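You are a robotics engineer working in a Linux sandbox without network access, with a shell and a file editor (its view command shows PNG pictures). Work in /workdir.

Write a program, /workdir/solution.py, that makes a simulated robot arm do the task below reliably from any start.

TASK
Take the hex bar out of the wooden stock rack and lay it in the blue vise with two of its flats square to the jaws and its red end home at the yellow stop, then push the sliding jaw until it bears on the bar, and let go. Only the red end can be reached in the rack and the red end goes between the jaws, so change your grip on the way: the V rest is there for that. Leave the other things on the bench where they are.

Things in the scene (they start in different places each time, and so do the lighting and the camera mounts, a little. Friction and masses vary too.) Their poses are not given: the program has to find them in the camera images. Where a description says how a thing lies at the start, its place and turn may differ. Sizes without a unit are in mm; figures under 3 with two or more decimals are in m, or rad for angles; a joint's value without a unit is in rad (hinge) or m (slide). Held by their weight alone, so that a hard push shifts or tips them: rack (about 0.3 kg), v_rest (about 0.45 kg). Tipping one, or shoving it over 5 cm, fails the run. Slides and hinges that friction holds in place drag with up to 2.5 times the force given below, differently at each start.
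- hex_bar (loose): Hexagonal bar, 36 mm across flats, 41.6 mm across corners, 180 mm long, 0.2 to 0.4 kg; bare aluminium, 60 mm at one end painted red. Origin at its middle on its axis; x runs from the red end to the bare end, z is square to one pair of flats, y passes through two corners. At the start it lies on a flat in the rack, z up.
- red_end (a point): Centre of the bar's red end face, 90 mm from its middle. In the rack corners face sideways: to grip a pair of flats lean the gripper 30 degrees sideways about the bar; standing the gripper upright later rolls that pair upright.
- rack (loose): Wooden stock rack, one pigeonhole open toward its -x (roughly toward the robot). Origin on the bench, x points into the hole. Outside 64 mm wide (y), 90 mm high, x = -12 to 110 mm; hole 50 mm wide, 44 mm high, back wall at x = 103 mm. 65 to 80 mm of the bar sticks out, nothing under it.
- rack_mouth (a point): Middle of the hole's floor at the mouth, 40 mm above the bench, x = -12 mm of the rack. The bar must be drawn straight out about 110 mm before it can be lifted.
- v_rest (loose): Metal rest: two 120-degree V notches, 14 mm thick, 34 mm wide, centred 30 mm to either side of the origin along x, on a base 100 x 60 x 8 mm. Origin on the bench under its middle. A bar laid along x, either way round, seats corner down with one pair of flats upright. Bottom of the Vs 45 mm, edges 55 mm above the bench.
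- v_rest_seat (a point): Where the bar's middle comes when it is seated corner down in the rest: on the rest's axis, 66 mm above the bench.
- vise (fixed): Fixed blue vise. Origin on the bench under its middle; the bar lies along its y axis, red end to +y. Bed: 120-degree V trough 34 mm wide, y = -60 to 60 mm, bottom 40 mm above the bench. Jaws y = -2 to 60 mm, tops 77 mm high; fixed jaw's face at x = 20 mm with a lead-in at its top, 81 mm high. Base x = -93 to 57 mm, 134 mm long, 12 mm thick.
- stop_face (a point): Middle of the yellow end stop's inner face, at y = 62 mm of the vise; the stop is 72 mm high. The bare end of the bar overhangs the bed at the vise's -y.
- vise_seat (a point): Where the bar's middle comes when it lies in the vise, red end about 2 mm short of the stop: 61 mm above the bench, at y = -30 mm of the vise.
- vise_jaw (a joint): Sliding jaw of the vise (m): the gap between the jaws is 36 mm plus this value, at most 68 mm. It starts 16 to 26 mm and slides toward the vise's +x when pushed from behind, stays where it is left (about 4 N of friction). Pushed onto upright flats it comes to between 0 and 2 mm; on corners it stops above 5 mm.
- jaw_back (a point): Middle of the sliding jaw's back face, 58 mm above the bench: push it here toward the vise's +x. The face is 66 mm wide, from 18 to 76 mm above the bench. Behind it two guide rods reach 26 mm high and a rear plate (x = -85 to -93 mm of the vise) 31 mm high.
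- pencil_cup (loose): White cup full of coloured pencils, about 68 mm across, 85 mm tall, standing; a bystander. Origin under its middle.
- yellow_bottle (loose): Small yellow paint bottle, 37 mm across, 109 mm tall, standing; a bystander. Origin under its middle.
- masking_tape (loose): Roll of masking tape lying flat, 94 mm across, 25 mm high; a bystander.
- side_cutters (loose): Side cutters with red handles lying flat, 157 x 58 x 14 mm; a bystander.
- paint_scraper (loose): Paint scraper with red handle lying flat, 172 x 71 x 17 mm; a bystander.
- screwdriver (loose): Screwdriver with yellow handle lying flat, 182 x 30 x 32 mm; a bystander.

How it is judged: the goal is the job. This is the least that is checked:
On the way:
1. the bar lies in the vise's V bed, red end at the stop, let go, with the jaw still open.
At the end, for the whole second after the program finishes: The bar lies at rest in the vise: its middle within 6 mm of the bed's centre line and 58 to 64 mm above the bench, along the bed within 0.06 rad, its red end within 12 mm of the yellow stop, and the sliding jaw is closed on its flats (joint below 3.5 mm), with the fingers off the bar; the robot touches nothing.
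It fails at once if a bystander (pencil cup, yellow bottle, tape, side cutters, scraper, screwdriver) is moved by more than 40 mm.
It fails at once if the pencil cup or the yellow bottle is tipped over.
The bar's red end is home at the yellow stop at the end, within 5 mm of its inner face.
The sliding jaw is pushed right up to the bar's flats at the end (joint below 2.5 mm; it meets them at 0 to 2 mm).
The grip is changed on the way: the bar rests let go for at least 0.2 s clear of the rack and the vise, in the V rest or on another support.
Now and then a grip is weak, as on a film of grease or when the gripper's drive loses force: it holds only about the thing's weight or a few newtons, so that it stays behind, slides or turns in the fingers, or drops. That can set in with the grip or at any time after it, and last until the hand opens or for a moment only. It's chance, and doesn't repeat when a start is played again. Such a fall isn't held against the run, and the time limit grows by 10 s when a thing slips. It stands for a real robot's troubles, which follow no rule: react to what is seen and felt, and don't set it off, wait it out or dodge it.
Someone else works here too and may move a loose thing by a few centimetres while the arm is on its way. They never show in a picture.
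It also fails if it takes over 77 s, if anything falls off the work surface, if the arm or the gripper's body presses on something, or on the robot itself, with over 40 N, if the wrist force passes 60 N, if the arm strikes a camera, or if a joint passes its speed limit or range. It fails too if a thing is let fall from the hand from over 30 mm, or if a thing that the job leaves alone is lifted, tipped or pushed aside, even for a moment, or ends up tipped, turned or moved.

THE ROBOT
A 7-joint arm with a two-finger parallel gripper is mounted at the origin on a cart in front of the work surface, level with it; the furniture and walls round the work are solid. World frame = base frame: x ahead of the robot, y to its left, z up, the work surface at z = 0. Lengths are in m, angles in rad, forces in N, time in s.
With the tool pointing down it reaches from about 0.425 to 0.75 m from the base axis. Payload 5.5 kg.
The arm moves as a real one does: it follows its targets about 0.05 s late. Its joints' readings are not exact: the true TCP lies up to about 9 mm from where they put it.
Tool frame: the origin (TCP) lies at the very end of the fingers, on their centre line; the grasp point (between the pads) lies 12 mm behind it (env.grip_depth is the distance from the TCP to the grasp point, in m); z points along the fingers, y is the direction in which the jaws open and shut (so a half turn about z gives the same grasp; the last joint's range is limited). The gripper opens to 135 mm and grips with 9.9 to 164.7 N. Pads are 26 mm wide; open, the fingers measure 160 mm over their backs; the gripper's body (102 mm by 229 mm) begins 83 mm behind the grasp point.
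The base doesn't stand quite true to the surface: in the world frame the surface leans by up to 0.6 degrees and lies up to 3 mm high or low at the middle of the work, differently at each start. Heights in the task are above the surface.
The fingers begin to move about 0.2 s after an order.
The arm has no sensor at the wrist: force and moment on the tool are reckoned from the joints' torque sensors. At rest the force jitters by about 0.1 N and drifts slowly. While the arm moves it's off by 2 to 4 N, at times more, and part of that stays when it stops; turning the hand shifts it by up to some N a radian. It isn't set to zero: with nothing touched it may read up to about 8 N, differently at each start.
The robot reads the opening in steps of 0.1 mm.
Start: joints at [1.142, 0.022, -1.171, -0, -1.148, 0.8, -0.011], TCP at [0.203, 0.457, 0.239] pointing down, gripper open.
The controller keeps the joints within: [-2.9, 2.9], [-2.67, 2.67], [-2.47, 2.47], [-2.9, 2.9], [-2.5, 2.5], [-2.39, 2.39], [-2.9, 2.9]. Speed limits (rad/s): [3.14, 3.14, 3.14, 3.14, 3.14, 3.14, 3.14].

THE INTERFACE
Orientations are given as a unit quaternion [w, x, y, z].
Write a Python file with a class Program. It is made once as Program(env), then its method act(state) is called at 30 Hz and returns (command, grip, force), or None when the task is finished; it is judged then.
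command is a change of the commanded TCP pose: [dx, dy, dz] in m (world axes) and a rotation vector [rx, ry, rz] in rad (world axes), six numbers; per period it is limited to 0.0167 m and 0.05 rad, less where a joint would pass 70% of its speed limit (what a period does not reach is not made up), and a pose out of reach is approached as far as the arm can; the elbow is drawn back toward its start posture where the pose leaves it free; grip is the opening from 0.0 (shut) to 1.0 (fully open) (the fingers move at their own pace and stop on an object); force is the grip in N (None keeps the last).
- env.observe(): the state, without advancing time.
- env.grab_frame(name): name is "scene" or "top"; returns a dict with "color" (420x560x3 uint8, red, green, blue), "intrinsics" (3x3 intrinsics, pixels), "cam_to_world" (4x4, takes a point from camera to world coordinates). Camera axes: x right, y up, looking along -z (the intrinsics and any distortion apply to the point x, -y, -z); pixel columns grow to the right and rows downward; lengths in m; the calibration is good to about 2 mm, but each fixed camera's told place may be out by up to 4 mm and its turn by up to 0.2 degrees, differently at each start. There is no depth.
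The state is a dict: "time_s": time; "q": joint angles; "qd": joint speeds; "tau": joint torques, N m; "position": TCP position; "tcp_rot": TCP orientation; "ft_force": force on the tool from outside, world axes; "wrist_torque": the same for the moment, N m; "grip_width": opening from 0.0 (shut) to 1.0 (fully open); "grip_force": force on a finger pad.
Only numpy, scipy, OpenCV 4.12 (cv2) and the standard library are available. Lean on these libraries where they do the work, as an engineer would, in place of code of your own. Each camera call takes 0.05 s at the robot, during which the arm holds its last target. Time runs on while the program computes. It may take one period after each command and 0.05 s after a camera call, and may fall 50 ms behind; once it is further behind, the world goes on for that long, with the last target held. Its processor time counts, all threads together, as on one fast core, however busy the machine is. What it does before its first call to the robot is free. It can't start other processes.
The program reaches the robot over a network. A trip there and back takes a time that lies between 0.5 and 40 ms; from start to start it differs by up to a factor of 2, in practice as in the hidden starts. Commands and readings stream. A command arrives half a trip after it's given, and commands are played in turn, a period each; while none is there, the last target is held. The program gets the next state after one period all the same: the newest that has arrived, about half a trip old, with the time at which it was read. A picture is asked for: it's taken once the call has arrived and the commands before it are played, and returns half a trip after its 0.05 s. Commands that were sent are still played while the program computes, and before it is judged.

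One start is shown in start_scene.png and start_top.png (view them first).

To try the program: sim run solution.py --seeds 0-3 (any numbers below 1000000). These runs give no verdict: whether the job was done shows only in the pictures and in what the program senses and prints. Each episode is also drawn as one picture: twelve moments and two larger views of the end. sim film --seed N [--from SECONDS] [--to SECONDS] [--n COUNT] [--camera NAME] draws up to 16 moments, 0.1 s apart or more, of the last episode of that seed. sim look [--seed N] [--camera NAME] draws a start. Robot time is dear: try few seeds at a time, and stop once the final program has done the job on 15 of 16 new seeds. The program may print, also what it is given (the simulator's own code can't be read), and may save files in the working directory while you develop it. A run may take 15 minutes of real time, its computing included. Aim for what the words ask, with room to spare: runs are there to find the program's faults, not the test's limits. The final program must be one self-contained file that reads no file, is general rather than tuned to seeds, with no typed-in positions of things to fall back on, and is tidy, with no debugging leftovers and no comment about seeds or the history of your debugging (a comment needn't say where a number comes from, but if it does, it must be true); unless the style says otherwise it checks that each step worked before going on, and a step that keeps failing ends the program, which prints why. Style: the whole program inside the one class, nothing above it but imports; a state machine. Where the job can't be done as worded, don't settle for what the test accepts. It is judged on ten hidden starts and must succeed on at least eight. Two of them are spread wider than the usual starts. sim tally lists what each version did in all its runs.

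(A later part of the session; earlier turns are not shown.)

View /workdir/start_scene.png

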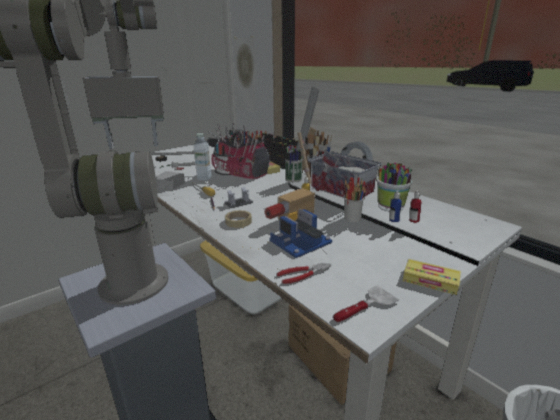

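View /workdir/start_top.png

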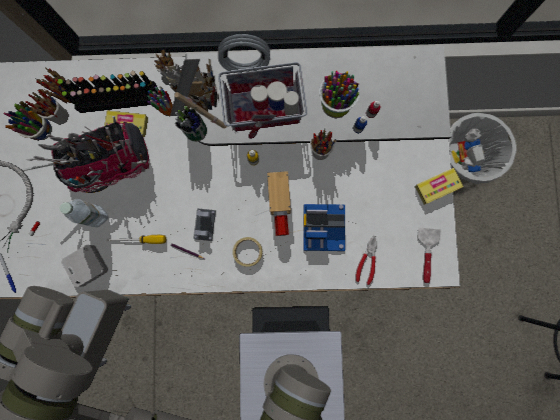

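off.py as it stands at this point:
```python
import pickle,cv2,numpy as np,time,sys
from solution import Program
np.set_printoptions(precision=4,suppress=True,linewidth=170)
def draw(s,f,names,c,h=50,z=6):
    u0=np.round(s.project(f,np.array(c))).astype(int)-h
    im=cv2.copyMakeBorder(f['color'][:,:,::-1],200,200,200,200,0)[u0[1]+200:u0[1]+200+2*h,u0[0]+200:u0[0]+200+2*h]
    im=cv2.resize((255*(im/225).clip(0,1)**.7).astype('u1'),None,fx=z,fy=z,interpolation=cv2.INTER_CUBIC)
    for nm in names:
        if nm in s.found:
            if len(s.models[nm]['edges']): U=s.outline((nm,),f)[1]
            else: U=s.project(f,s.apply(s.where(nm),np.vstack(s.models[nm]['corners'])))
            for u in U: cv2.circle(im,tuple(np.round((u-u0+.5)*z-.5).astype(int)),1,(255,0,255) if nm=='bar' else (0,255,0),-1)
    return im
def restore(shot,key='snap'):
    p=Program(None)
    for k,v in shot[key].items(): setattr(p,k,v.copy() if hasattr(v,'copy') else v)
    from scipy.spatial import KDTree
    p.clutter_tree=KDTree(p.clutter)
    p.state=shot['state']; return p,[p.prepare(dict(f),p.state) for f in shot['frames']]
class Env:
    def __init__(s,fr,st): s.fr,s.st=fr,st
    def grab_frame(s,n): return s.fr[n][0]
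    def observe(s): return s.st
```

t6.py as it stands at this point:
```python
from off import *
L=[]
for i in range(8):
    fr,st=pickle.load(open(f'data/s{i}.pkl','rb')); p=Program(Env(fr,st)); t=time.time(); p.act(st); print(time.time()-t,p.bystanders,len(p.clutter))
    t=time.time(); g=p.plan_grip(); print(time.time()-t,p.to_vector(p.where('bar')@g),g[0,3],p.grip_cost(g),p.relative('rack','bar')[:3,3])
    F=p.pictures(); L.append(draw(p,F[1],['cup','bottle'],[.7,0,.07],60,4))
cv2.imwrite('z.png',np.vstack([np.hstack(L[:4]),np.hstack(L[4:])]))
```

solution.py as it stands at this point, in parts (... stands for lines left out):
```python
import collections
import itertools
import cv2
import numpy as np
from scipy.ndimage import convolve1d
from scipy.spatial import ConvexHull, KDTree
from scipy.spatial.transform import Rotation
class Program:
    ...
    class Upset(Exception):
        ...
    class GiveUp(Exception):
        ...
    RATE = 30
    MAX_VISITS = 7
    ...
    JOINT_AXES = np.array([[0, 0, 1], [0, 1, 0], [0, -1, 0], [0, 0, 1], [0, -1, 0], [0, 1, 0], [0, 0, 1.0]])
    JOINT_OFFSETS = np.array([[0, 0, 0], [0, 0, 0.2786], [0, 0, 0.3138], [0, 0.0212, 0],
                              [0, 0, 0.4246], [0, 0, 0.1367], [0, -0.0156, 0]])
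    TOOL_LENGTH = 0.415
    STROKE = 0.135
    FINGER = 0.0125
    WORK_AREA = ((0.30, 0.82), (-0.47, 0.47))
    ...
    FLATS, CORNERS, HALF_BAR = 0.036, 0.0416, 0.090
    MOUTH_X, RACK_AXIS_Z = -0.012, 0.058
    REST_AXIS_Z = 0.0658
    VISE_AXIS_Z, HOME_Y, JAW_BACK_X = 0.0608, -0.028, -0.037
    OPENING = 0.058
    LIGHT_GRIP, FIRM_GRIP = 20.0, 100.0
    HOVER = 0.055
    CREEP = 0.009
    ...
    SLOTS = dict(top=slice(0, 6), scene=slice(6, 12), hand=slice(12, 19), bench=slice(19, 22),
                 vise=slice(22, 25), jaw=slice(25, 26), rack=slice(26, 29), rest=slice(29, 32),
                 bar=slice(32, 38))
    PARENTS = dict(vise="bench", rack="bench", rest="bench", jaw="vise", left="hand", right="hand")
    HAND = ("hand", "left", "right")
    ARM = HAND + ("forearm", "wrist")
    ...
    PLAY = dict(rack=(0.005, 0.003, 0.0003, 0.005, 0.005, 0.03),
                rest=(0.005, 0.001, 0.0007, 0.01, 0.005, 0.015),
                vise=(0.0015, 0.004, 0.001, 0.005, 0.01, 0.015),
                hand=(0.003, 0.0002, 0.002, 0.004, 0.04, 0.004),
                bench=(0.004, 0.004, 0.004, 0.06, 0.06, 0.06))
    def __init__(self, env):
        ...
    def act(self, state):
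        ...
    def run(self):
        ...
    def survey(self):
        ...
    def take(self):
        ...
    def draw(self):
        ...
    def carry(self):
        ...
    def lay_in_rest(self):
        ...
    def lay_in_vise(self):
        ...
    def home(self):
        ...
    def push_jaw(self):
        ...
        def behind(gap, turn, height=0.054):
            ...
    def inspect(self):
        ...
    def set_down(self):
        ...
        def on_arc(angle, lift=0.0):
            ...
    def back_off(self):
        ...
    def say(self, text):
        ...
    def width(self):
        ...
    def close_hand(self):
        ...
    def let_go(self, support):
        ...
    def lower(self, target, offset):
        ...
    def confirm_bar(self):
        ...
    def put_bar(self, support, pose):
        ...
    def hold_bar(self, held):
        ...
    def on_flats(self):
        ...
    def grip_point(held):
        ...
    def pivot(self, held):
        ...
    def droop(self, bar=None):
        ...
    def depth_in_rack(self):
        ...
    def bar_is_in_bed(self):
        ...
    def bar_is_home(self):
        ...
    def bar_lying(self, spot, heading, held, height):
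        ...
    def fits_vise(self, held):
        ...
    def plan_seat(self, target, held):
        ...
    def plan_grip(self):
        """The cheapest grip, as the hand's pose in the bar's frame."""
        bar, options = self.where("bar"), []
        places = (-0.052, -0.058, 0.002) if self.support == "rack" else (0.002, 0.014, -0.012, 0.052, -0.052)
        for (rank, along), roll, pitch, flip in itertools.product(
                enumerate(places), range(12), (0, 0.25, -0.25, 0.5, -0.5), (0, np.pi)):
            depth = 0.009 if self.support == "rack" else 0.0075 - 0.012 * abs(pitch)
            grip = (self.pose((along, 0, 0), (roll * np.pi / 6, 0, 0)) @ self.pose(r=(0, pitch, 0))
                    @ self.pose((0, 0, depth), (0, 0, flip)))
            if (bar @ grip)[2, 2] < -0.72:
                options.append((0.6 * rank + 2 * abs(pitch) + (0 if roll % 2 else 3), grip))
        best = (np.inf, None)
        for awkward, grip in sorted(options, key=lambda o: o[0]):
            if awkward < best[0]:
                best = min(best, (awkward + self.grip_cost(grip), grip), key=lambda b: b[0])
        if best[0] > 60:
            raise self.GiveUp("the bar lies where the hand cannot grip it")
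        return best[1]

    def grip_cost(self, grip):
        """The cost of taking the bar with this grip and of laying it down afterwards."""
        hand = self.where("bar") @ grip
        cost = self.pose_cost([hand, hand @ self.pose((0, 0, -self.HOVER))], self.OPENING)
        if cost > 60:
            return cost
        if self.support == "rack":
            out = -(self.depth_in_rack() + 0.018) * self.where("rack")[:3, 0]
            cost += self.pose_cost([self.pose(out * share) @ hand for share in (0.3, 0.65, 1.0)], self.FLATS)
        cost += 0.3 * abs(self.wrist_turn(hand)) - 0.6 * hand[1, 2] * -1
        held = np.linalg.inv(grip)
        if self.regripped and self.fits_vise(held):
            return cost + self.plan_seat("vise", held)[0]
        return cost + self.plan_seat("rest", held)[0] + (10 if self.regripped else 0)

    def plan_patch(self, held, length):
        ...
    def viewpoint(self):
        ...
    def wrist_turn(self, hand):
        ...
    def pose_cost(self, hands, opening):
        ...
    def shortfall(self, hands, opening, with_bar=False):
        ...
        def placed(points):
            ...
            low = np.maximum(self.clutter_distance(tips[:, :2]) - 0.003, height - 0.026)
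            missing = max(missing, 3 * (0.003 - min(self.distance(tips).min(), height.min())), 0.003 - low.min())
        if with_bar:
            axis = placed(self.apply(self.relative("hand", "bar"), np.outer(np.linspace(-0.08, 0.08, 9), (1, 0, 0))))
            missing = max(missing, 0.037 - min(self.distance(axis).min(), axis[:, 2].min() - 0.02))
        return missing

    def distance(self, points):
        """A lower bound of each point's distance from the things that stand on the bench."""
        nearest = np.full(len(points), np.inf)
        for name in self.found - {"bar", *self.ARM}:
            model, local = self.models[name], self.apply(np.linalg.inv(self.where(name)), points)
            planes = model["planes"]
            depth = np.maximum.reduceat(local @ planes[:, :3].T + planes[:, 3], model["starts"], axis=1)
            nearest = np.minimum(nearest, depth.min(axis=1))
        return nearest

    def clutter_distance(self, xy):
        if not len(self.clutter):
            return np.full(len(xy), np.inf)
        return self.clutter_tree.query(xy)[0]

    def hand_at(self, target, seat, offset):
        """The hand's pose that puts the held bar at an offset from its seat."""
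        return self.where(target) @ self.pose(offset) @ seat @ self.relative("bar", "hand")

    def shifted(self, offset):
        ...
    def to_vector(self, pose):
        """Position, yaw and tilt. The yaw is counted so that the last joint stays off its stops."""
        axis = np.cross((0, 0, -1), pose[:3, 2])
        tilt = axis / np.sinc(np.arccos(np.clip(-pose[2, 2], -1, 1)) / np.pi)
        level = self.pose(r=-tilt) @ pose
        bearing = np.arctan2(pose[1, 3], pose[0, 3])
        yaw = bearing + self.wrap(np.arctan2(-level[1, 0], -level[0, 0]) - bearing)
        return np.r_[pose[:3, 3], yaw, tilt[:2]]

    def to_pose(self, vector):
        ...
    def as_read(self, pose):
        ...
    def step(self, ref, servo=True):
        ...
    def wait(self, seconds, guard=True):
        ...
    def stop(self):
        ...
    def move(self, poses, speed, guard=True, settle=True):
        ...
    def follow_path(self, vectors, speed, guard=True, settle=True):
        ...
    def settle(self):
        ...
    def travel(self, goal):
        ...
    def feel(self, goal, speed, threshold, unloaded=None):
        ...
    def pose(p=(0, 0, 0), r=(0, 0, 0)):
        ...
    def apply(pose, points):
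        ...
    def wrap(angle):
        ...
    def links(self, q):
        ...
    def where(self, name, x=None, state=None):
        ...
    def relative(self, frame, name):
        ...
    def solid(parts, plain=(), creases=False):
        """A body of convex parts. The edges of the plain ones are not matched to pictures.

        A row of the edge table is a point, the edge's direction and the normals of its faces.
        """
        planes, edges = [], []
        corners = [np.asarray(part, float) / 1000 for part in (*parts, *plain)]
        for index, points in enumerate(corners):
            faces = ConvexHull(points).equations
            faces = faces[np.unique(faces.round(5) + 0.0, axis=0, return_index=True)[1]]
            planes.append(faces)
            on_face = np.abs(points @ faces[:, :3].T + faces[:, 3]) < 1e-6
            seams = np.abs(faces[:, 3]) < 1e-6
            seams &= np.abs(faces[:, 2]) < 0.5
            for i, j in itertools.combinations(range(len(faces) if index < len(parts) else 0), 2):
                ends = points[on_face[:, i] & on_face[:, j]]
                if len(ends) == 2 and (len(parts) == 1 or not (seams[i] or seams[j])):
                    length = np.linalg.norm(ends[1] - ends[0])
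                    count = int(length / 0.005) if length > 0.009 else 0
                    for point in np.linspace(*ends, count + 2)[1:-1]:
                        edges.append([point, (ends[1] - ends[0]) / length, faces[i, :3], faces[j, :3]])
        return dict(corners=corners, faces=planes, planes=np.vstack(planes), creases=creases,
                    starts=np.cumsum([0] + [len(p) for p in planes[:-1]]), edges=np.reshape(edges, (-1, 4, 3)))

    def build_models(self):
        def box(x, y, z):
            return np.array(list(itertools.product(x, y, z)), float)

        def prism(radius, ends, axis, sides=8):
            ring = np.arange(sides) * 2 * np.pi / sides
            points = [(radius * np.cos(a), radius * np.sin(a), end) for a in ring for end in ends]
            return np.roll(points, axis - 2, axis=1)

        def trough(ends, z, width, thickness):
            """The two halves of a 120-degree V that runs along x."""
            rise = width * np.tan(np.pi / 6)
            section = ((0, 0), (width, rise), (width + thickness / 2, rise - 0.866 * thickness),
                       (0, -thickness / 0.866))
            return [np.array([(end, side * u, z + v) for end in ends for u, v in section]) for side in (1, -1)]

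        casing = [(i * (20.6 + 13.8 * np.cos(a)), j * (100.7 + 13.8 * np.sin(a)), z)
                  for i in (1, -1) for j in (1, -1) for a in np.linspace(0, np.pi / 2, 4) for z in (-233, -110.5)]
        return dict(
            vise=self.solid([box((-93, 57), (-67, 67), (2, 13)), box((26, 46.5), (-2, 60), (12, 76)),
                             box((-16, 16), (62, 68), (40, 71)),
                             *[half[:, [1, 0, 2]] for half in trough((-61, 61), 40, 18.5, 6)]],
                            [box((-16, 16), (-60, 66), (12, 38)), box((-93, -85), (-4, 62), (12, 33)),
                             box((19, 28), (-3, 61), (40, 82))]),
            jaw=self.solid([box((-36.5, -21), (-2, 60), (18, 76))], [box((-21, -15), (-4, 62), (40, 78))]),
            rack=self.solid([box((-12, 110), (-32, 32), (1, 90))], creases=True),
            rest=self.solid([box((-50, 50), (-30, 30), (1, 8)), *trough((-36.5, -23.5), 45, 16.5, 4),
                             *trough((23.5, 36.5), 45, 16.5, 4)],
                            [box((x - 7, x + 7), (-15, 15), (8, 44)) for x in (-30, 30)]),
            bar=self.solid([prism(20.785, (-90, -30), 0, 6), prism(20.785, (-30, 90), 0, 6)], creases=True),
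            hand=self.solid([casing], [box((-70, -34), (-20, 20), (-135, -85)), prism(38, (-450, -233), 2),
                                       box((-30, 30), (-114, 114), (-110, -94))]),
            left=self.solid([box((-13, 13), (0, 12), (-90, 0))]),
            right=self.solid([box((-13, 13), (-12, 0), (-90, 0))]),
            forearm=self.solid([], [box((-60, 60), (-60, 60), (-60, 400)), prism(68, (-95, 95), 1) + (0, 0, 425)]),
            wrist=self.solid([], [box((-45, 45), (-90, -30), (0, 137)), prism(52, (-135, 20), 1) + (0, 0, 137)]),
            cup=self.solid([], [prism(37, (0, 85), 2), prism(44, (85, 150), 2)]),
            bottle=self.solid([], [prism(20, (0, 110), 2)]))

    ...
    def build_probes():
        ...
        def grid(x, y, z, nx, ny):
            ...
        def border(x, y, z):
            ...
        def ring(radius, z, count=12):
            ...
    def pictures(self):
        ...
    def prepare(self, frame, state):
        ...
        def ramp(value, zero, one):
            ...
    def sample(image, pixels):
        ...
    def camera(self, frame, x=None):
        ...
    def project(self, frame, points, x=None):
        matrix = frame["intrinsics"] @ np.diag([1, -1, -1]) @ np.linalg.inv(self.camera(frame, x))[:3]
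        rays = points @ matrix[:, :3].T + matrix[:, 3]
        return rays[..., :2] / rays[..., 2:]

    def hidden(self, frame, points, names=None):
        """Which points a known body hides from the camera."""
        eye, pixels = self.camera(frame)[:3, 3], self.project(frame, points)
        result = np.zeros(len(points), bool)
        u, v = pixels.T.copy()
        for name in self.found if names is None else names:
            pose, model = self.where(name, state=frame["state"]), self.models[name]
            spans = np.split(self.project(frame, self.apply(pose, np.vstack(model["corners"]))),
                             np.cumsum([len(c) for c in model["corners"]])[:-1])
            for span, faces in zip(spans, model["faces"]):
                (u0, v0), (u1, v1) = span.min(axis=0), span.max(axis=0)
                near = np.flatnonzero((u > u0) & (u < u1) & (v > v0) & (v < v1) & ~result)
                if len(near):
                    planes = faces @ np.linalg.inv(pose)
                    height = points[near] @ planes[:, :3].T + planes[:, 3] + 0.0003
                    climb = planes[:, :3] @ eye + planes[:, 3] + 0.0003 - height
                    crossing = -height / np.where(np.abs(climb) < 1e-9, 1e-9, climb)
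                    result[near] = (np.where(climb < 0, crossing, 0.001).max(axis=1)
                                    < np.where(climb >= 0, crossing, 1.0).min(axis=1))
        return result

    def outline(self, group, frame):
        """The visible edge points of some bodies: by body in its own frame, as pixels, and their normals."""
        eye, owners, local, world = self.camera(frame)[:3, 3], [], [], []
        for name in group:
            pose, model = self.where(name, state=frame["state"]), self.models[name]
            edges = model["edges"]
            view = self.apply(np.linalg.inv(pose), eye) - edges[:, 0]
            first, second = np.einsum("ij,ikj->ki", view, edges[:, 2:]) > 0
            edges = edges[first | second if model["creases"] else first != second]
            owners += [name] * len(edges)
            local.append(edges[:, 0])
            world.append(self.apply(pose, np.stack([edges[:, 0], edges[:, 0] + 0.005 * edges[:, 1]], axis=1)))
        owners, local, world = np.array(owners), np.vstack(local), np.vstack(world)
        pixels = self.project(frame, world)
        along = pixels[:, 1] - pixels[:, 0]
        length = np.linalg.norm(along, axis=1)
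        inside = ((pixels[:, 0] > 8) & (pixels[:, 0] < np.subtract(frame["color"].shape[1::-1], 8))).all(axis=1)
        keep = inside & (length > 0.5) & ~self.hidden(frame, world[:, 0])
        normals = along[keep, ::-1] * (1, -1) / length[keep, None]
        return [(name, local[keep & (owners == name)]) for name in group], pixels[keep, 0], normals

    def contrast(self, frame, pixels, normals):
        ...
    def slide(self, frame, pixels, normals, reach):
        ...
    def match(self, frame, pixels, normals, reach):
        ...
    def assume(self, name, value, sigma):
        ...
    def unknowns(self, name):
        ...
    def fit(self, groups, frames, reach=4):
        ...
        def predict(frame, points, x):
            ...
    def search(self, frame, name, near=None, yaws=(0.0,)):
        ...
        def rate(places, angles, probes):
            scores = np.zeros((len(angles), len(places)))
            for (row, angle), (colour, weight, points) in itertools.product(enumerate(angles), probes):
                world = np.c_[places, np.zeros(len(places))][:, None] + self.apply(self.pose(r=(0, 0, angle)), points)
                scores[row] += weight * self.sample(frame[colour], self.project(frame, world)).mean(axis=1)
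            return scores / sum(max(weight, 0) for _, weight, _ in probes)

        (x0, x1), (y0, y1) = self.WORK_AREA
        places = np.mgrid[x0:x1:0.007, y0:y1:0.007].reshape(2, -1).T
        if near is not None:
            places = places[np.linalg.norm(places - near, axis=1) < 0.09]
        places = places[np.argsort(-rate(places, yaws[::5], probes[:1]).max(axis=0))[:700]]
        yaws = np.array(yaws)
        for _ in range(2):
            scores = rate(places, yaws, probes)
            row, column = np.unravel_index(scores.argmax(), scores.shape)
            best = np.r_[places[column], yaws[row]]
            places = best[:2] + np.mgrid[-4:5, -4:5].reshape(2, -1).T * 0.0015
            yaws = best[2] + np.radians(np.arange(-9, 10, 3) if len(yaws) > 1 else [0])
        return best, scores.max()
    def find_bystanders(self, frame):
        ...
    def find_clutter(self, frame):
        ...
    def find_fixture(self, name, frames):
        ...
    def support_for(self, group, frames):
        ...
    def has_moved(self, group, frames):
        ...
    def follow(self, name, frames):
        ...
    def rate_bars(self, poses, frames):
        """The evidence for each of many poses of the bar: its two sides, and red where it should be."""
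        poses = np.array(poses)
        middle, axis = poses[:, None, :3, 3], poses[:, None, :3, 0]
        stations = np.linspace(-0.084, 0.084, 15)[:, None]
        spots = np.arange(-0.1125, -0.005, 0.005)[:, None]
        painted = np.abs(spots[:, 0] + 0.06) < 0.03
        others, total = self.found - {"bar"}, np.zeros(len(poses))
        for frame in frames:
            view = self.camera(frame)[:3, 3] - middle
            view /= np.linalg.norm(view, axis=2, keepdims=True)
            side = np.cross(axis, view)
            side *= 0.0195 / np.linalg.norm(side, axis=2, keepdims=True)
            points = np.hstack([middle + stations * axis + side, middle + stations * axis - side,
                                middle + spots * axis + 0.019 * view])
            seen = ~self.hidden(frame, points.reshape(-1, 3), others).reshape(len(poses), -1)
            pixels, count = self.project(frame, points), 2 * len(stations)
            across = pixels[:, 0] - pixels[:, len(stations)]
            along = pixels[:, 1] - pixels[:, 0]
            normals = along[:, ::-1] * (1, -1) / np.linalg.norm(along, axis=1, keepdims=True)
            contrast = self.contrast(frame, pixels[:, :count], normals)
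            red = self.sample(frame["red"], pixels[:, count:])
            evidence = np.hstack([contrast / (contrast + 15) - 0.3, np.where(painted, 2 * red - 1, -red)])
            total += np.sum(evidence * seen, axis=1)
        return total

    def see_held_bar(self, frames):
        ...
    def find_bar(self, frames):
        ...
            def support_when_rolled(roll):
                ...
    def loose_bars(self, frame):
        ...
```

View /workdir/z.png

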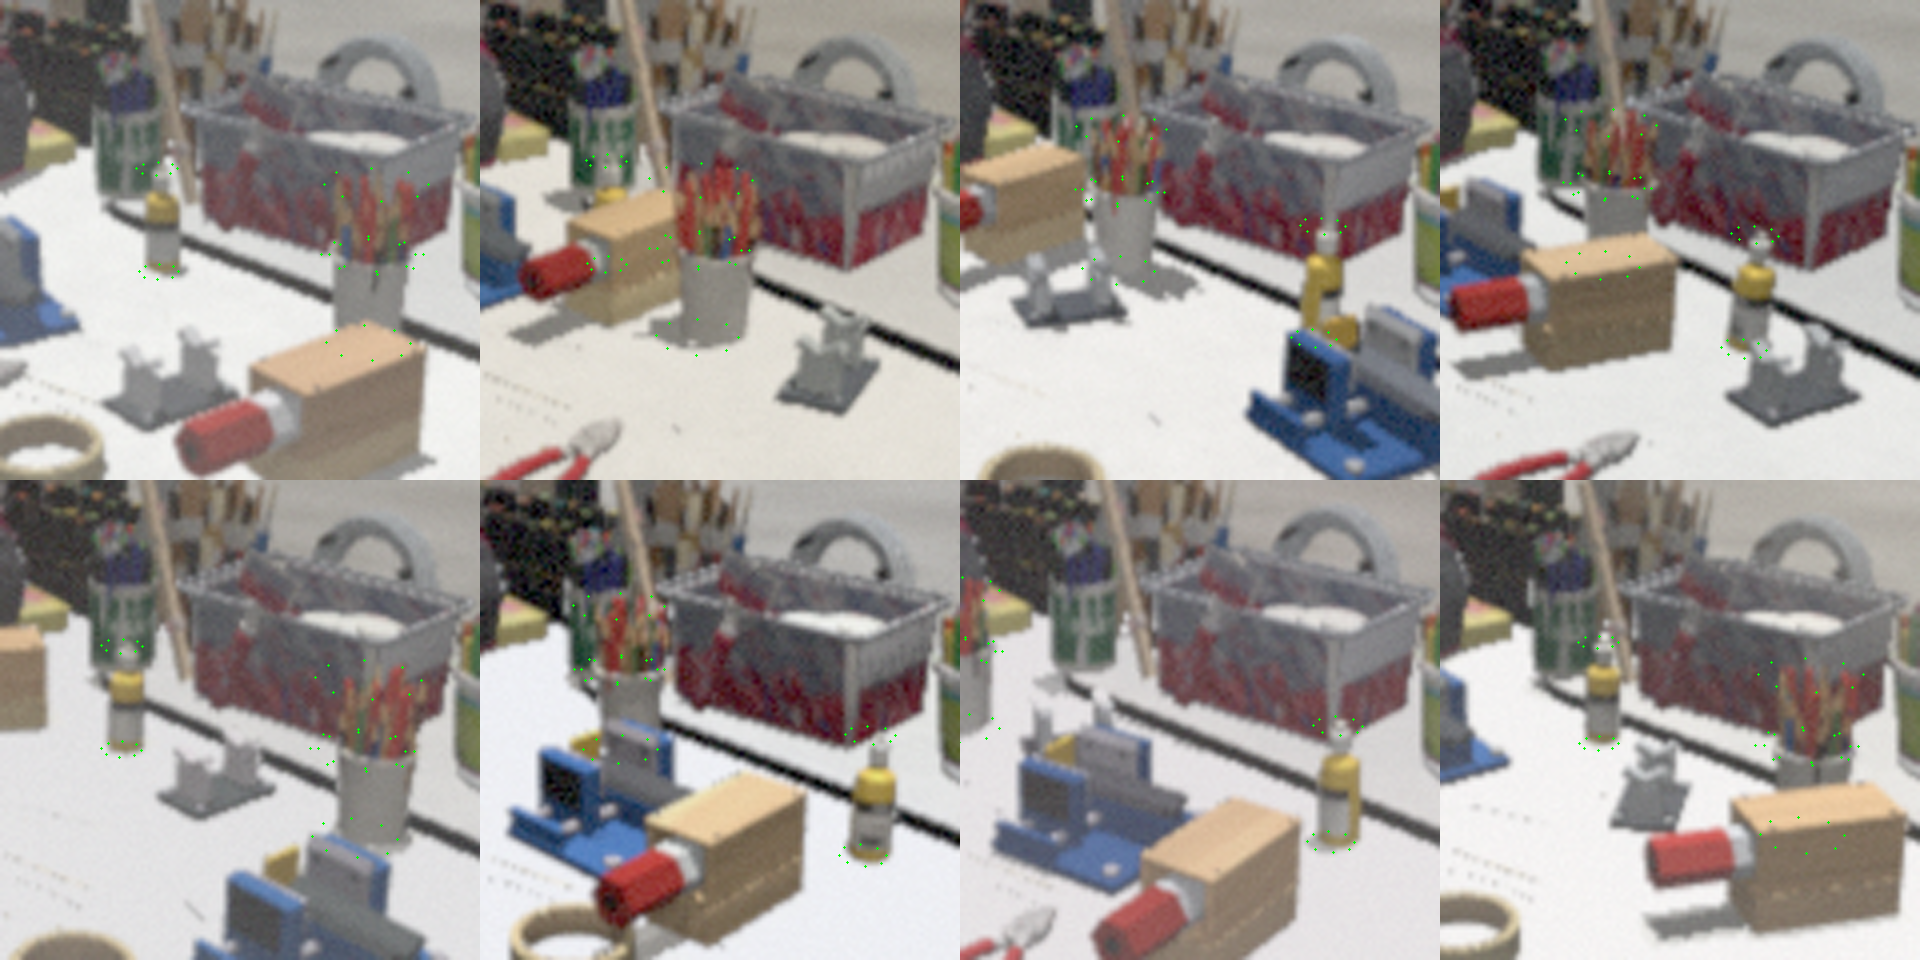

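```bash
cd /workdir; python3 - <<'E'
s=open('solution.py').read()
s=s.replace("cost += 0.3 * abs(self.wrist_turn(hand)) - 0.6 * hand[1, 2] * -1","cost += 0.3 * abs(self.wrist_turn(hand)) + 0.6 * hand[1, 2]")
a=s.index("    def distance(self"); b=s.index("    def clutter_distance")
s=s[:a]+'''    def distance(self, points):
        """A lower bound of each point's distance from the things that stand on the bench."""
        nearest = np.full(len(points), 0.08)
        for name in self.found - {"bar", *self.ARM}:
            pose, model = self.where(name), self.models[name]
            local = (points - pose[:3, 3]) @ pose[:3, :3]
            low, high = model["bounds"]
            near = np.flatnonzero(((local > low - 0.08) & (local < high + 0.08)).all(axis=1))
            if len(near):
                heights = model["planes"][..., :3] @ local[near].T + model["planes"][..., 3:]
                nearest[near] = np.minimum(nearest[near], heights.max(axis=1).min(axis=0))
        return nearest

'''+s[b:]
a=s.index("        return dict(corners=corners"); b=s.index("    def build_models")
s=s[:a]+'''        most_faces, most_corners = max(map(len, planes)), max(map(len, corners))
        corners = np.array([np.resize(points, (most_corners, 3)) for points in corners])
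        return dict(corners=corners, bounds=(corners.min(axis=(0, 1)), corners.max(axis=(0, 1))), creases=creases,
                    planes=np.array([np.resize(faces, (most_faces, 4)) for faces in planes]),
                    edges=np.reshape(edges, (-1, 4, 3)))

'''+s[b:]
a=s.index("            spans = np.split"); b=s.index("    def outline")
s=s[:a]+'''            spans = self.project(frame, self.apply(pose, model["corners"]))
            for (u0, v0), (u1, v1), planes in zip(spans.min(axis=1), spans.max(axis=1),
                                                  model["planes"] @ np.linalg.inv(pose)):
                near = np.flatnonzero((u > u0) & (u < u1) & (v > v0) & (v < v1) & ~result)
                if len(near):
                    height = planes[:, :3] @ points[near].T + planes[:, 3:] + 0.0003
                    climb = planes[:, :3] @ eye[:, None] + planes[:, 3:] + 0.0003 - height
                    crossing = -height / np.where(np.abs(climb) < 1e-9, 1e-9, climb)
                    result[near] = (np.where(climb < 0, crossing, 0.001).max(axis=0)
                                    < np.where(climb >= 0, crossing, 1.0).min(axis=0))
        return result

'''+s[b:]
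s=s.replace("""            if awkward < best[0]:
                best = min(best, (awkward + self.grip_cost(grip), grip), key=lambda b: b[0])""","""            if awkward + 1.5 < best[0]:
                best = min(best, (awkward + self.grip_cost(grip, best[0] - awkward), grip), key=lambda b: b[0])""")
s=s.replace("def grip_cost(self, grip):","def grip_cost(self, grip, enough=60):").replace("""        hand = self.where("bar") @ grip
        cost = self.pose_cost([hand, hand @ self.pose((0, 0, -self.HOVER))], self.OPENING)
        if cost > 60:
            return cost
""","""        hand = self.where("bar") @ grip
        cost = 0.3 * abs(self.wrist_turn(hand)) + 0.6 * hand[1, 2]
        cost += self.pose_cost([hand, hand @ self.pose((0, 0, -self.HOVER))], self.OPENING)
        if cost > min(enough, 60):
            return cost
""").replace("        cost += 0.3 * abs(self.wrist_turn(hand)) + 0.6 * hand[1, 2]\n","")
s=s.replace("""        axis = np.cross((0, 0, -1), pose[:3, 2])
""","""        axis = np.array([pose[1, 2], -pose[0, 2], 0.0])
""")
s=s.replace("            across = pixels[:, 0] - pixels[:, len(stations)]\n","")
s=s.replace("""            best = np.r_[places[column], yaws[row]]
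""","""            best = np.r_[places[column], yaws[row]]
            tied = (scores[row] > scores.max() - 0.02) & (np.linalg.norm(places - best[:2], axis=1) < 0.025)
            best[:2] = places[tied].mean(axis=0)
""")
open('solution.py','w').write(s)
E
cat > t7.py <<'E'
from off import *
import cProfile,pstats
fr,st=pickle.load(open(f'data/s2.pkl','rb')); p=Program(Env(fr,st))
cProfile.run('p.act(st)','prof'); pstats.Stats('prof').sort_stats('cumtime').print_stats(28)
E
OMP_NUM_THREADS=1 python3 t7.py | cut -c1-150
```

```text
  0.0 s  survey
  0.0 s  the bar lies in or on the rack
  0.0 s  take
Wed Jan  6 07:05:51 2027    prof

         141502 function calls (140682 primitive calls) in 1.475 seconds

   Ordered by: cumulative time
   List reduced from 285 to 28 due to restriction <28>

   ncalls  tottime  percall  cumtime  percall filename:lineno(function)
        1    0.000    0.000    1.475    1.475 {built-in method builtins.exec}
        1    0.000    0.000    1.475    1.475 <string>:1(<module>)
        1    0.000    0.000    1.475    1.475 /workdir/solution.py:94(act)
        1    0.000    0.000    1.475    1.475 {built-in method builtins.next}
        1    0.001    0.001    1.475    1.475 /workdir/solution.py:102(run)
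        1    0.000    0.000    1.336    1.336 /workdir/solution.py:122(survey)
        3    0.000    0.000    0.967    0.322 /workdir/solution.py:1071(find_fixture)
        5    0.002    0.000    0.945    0.189 /workdir/solution.py:1024(search)
       15    0.203    0.014    0.940    0.063 /workdir/solution.py:1028(rate)
      932    0.569    0.001    0.653    0.001 /workdir/solution.py:900(project)
     6465    0.041    0.000    0.299    0.000 /workdir/solution.py:716(pose)
        6    0.009    0.001    0.281    0.047 /workdir/solution.py:983(fit)
 1661/866    0.021    0.000    0.227    0.000 /workdir/solution.py:738(where)
     6465    0.216    0.000    0.216    0.000 {Rodrigues}
       23    0.020    0.001    0.149    0.006 /workdir/solution.py:905(hidden)
        1    0.000    0.000    0.137    0.137 /workdir/solution.py:143(take)
      237    0.002    0.000    0.135    0.001 /workdir/solution.py:994(predict)
      232    0.019    0.000    0.111    0.000 /workdir/solution.py:731(links)
       13    0.002    0.000    0.101    0.008 /workdir/solution.py:924(outline)
        1    0.006    0.006    0.090    0.090 /workdir/solution.py:451(plan_grip)
      539    0.001    0.000    0.083    0.000 /workdir/solution.py:892(sample)
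      539    0.070    0.000    0.070    0.000 {remap}
       20    0.001    0.000    0.064    0.003 /workdir/solution.py:539(shortfall)
      970    0.007    0.000    0.050    0.000 /workdir/solution.py:896(camera)
       36    0.009    0.000    0.049    0.001 /workdir/solution.py:562(distance)
        1    0.000    0.000    0.047    0.047 /workdir/solution.py:679(travel)
        1    0.000    0.000    0.044    0.044 /workdir/solution.py:1060(find_clutter)
        1    0.000    0.000    0.042    0.042 /workdir/solution.py:862(pictures)
```

```bash
cd /workdir; python3 - <<'E'
s=open('solution.py').read()
s=s.replace("""        rays = points @ matrix[:, :3].T + matrix[:, 3]
        return rays[..., :2] / rays[..., 2:]
""","""        if not points.size:
            return points[..., :2]
        return cv2.perspectiveTransform(points.reshape(1, -1, 3), matrix).reshape(*points.shape[:-1], 2)
""")
s=s.replace("[:700]]","[:400]]")
open('solution.py','w').write(s)
E
wc -l solution.py; OMP_NUM_THREADS=1 python3 t6.py | grep -v ' s  '
cat > go.sh <<'E'
#!/bin/bash
# usage: go.sh seeds [inject file]
cd /workdir; cat solution.py devtail.py $2 > dev.py; sim run dev.py --seeds $1 > out.txt 2>&1; cat out.txt
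python3 - <<'P'
import re,os
t=open('/workdir/out.txt').read()
for m in re.finditer(r'seed (\d+): .*?LOG (\d+)',t,re.S):
    if os.path.exists(f'/workdir/data/r{m[2]}.pkl'): os.rename(f'/workdir/data/r{m[2]}.pkl',f'/workdir/data/run{m[1]}.pkl')
P
E
chmod +x go.sh; ./go.sh 0-1
```

```text
1219 solution.py
0.9594738483428955 {'cup': array([ 0.7265, -0.1238]), 'bottle': array([0.7123, 0.1298])} 605
0.08068203926086426 [ 0.4456 -0.2429  0.0514 -0.071  -0.5187  0.0411] -0.052 1.641461493920564 [-0.0011  0.0002  0.058 ]
1.1992108821868896 {'cup': array([ 0.6547, -0.0211]), 'bottle': array([0.696 , 0.1563])} 625
0.37828946113586426 [ 0.5675  0.0654  0.0501  0.0766  0.0218 -0.2438] -0.04977336436670929 1.8231679852334524 [0.0075 0.0013 0.058 ]
0.748833179473877 {'cup': array([0.7043, 0.1207]), 'bottle': array([ 0.7373, -0.1122])} 821
0.08199954032897949 [ 0.5772  0.2188  0.0535  0.0808 -0.5118 -0.0423] -0.052 1.8890795142070786 [ 0.0051 -0.0015  0.058 ]
0.7161343097686768 {'cup': array([0.713 , 0.1202]), 'bottle': array([ 0.6894, -0.0969])} 803
0.09368157386779785 [ 0.4866  0.0016  0.0506 -0.2519 -0.5081  0.1267] -0.052 1.8546386716061676 [0.0053 0.0016 0.058 ]
0.9436538219451904 {'cup': array([ 0.7152, -0.1332]), 'bottle': array([0.6795, 0.1441])} 622
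0.17794251441955566 [ 0.5349  0.3341  0.0524 -0.4899  0.4618 -0.2425] -0.052 2.4363950631119264 [ 0.0078 -0.0002  0.058 ]
0.9472064971923828 {'cup': array([0.7027, 0.14  ]), 'bottle': array([ 0.6942, -0.1721])} 809
0.25627875328063965 [ 0.4491 -0.1688  0.0502  0.0961 -0.5159 -0.0496] -0.052 2.474594201978914 [0.0071 0.0013 0.058 ]
0.9150514602661133 {'cup': array([0.6286, 0.2752]), 'bottle': array([ 0.7105, -0.149 ])} 434
0.20786762237548828 [ 0.4278 -0.2067  0.0531  0.1627  0.5188  0.0896] -0.052 2.5918042839928797 [0.0076 0.0005 0.0581]
1.0557529926300049 {'cup': array([ 0.7057, -0.1414]), 'bottle': array([0.7237, 0.1414])} 626
0.3856971263885498 [ 0.5206 -0.1944  0.0497 -0.3981 -0.5659 -0.0071] -0.04977336436670929 3.1341287004683474 [ 0.0031 -0.0002  0.058 ]
seed 0: stopped at 40.18 s: the force at the wrist passed 60 N (40.18 s, 3.62 s of it while the program computed)
  peaks (forces smoothed over 0.04 s; joint_speed as a share of its limit): {'wrist_N': 60.77, 'joint_speed': 0.39}
  printed:
      0.0 s  survey
      0.1 s  the bar lies in or on the rack
      0.1 s  take
      6.8 s  draw
     10.6 s  carry
     12.4 s  lay_in_rest
     15.2 s  the bar is 1.0 mm above its seat
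     16.1 s  take
     20.6 s  carry
     23.5 s  the bar has turned 0 degrees and slid -48 mm in the hand
     23.5 s  carry
     24.6 s  lay_in_vise
     26.8 s  home
     30.2 s  survey
     33.9 s  the bar lies in or on the bench
     33.9 s  take
seed 1: ran (67.33 s, 8.96 s of it while the program computed)
  peaks (forces smoothed over 0.04 s; joint_speed as a share of its limit): {'wrist_N': 31.1, 'joint_speed': 0.45}
  printed:
      0.0 s  survey
      0.1 s  the bar lies in or on the rack
      0.1 s  take
      6.5 s  draw
     10.1 s  carry
     12.7 s  lay_in_rest
     15.4 s  the bar is 0.4 mm above its seat
     16.4 s  take
     22.9 s  carry
     23.8 s  lay_in_rest
     26.2 s  the bar is -0.0 mm above its seat
     27.2 s  take
     32.4 s  carry
     32.5 s  the bar has turned 0 degrees and slid 24 mm in the hand
     33.9 s  lay_in_rest
     36.6 s  the bar is -2.1 mm above its seat
     37.6 s  take
     38.4 s  the bar is not where it was
     38.4 s  survey
     40.5 s  the bar lies in or on the bench
     40.5 s  take
     45.6 s  take
     55.7 s  carry
     59.5 s  the bar has turned 0 degrees and slid -30 mm in the hand
     59.5 s  carry
     60.6 s  lay_in_vise
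     61.5 s  lay_in_vise: the bar struck the vise on its way down
     61.5 s  back_off
     62.1 s  carry
     63.0 s  lay_in_vise
     63.4 s  lay_in_vise: the hand has run into something
     63.4 s  back_off
     64.0 s  carry
     64.9 s  lay_in_vise
     65.3 s  lay_in_vise: the hand has run into something
     65.3 s  back_off
     66.0 s  giving up: step 'carry' keeps failing
    LOG 1799219175790
seed 0 drawn, picture: /workdir/pics/film_11_0.png
seed 1 drawn, picture: /workdir/pics/film_11_1.png
2 run
```

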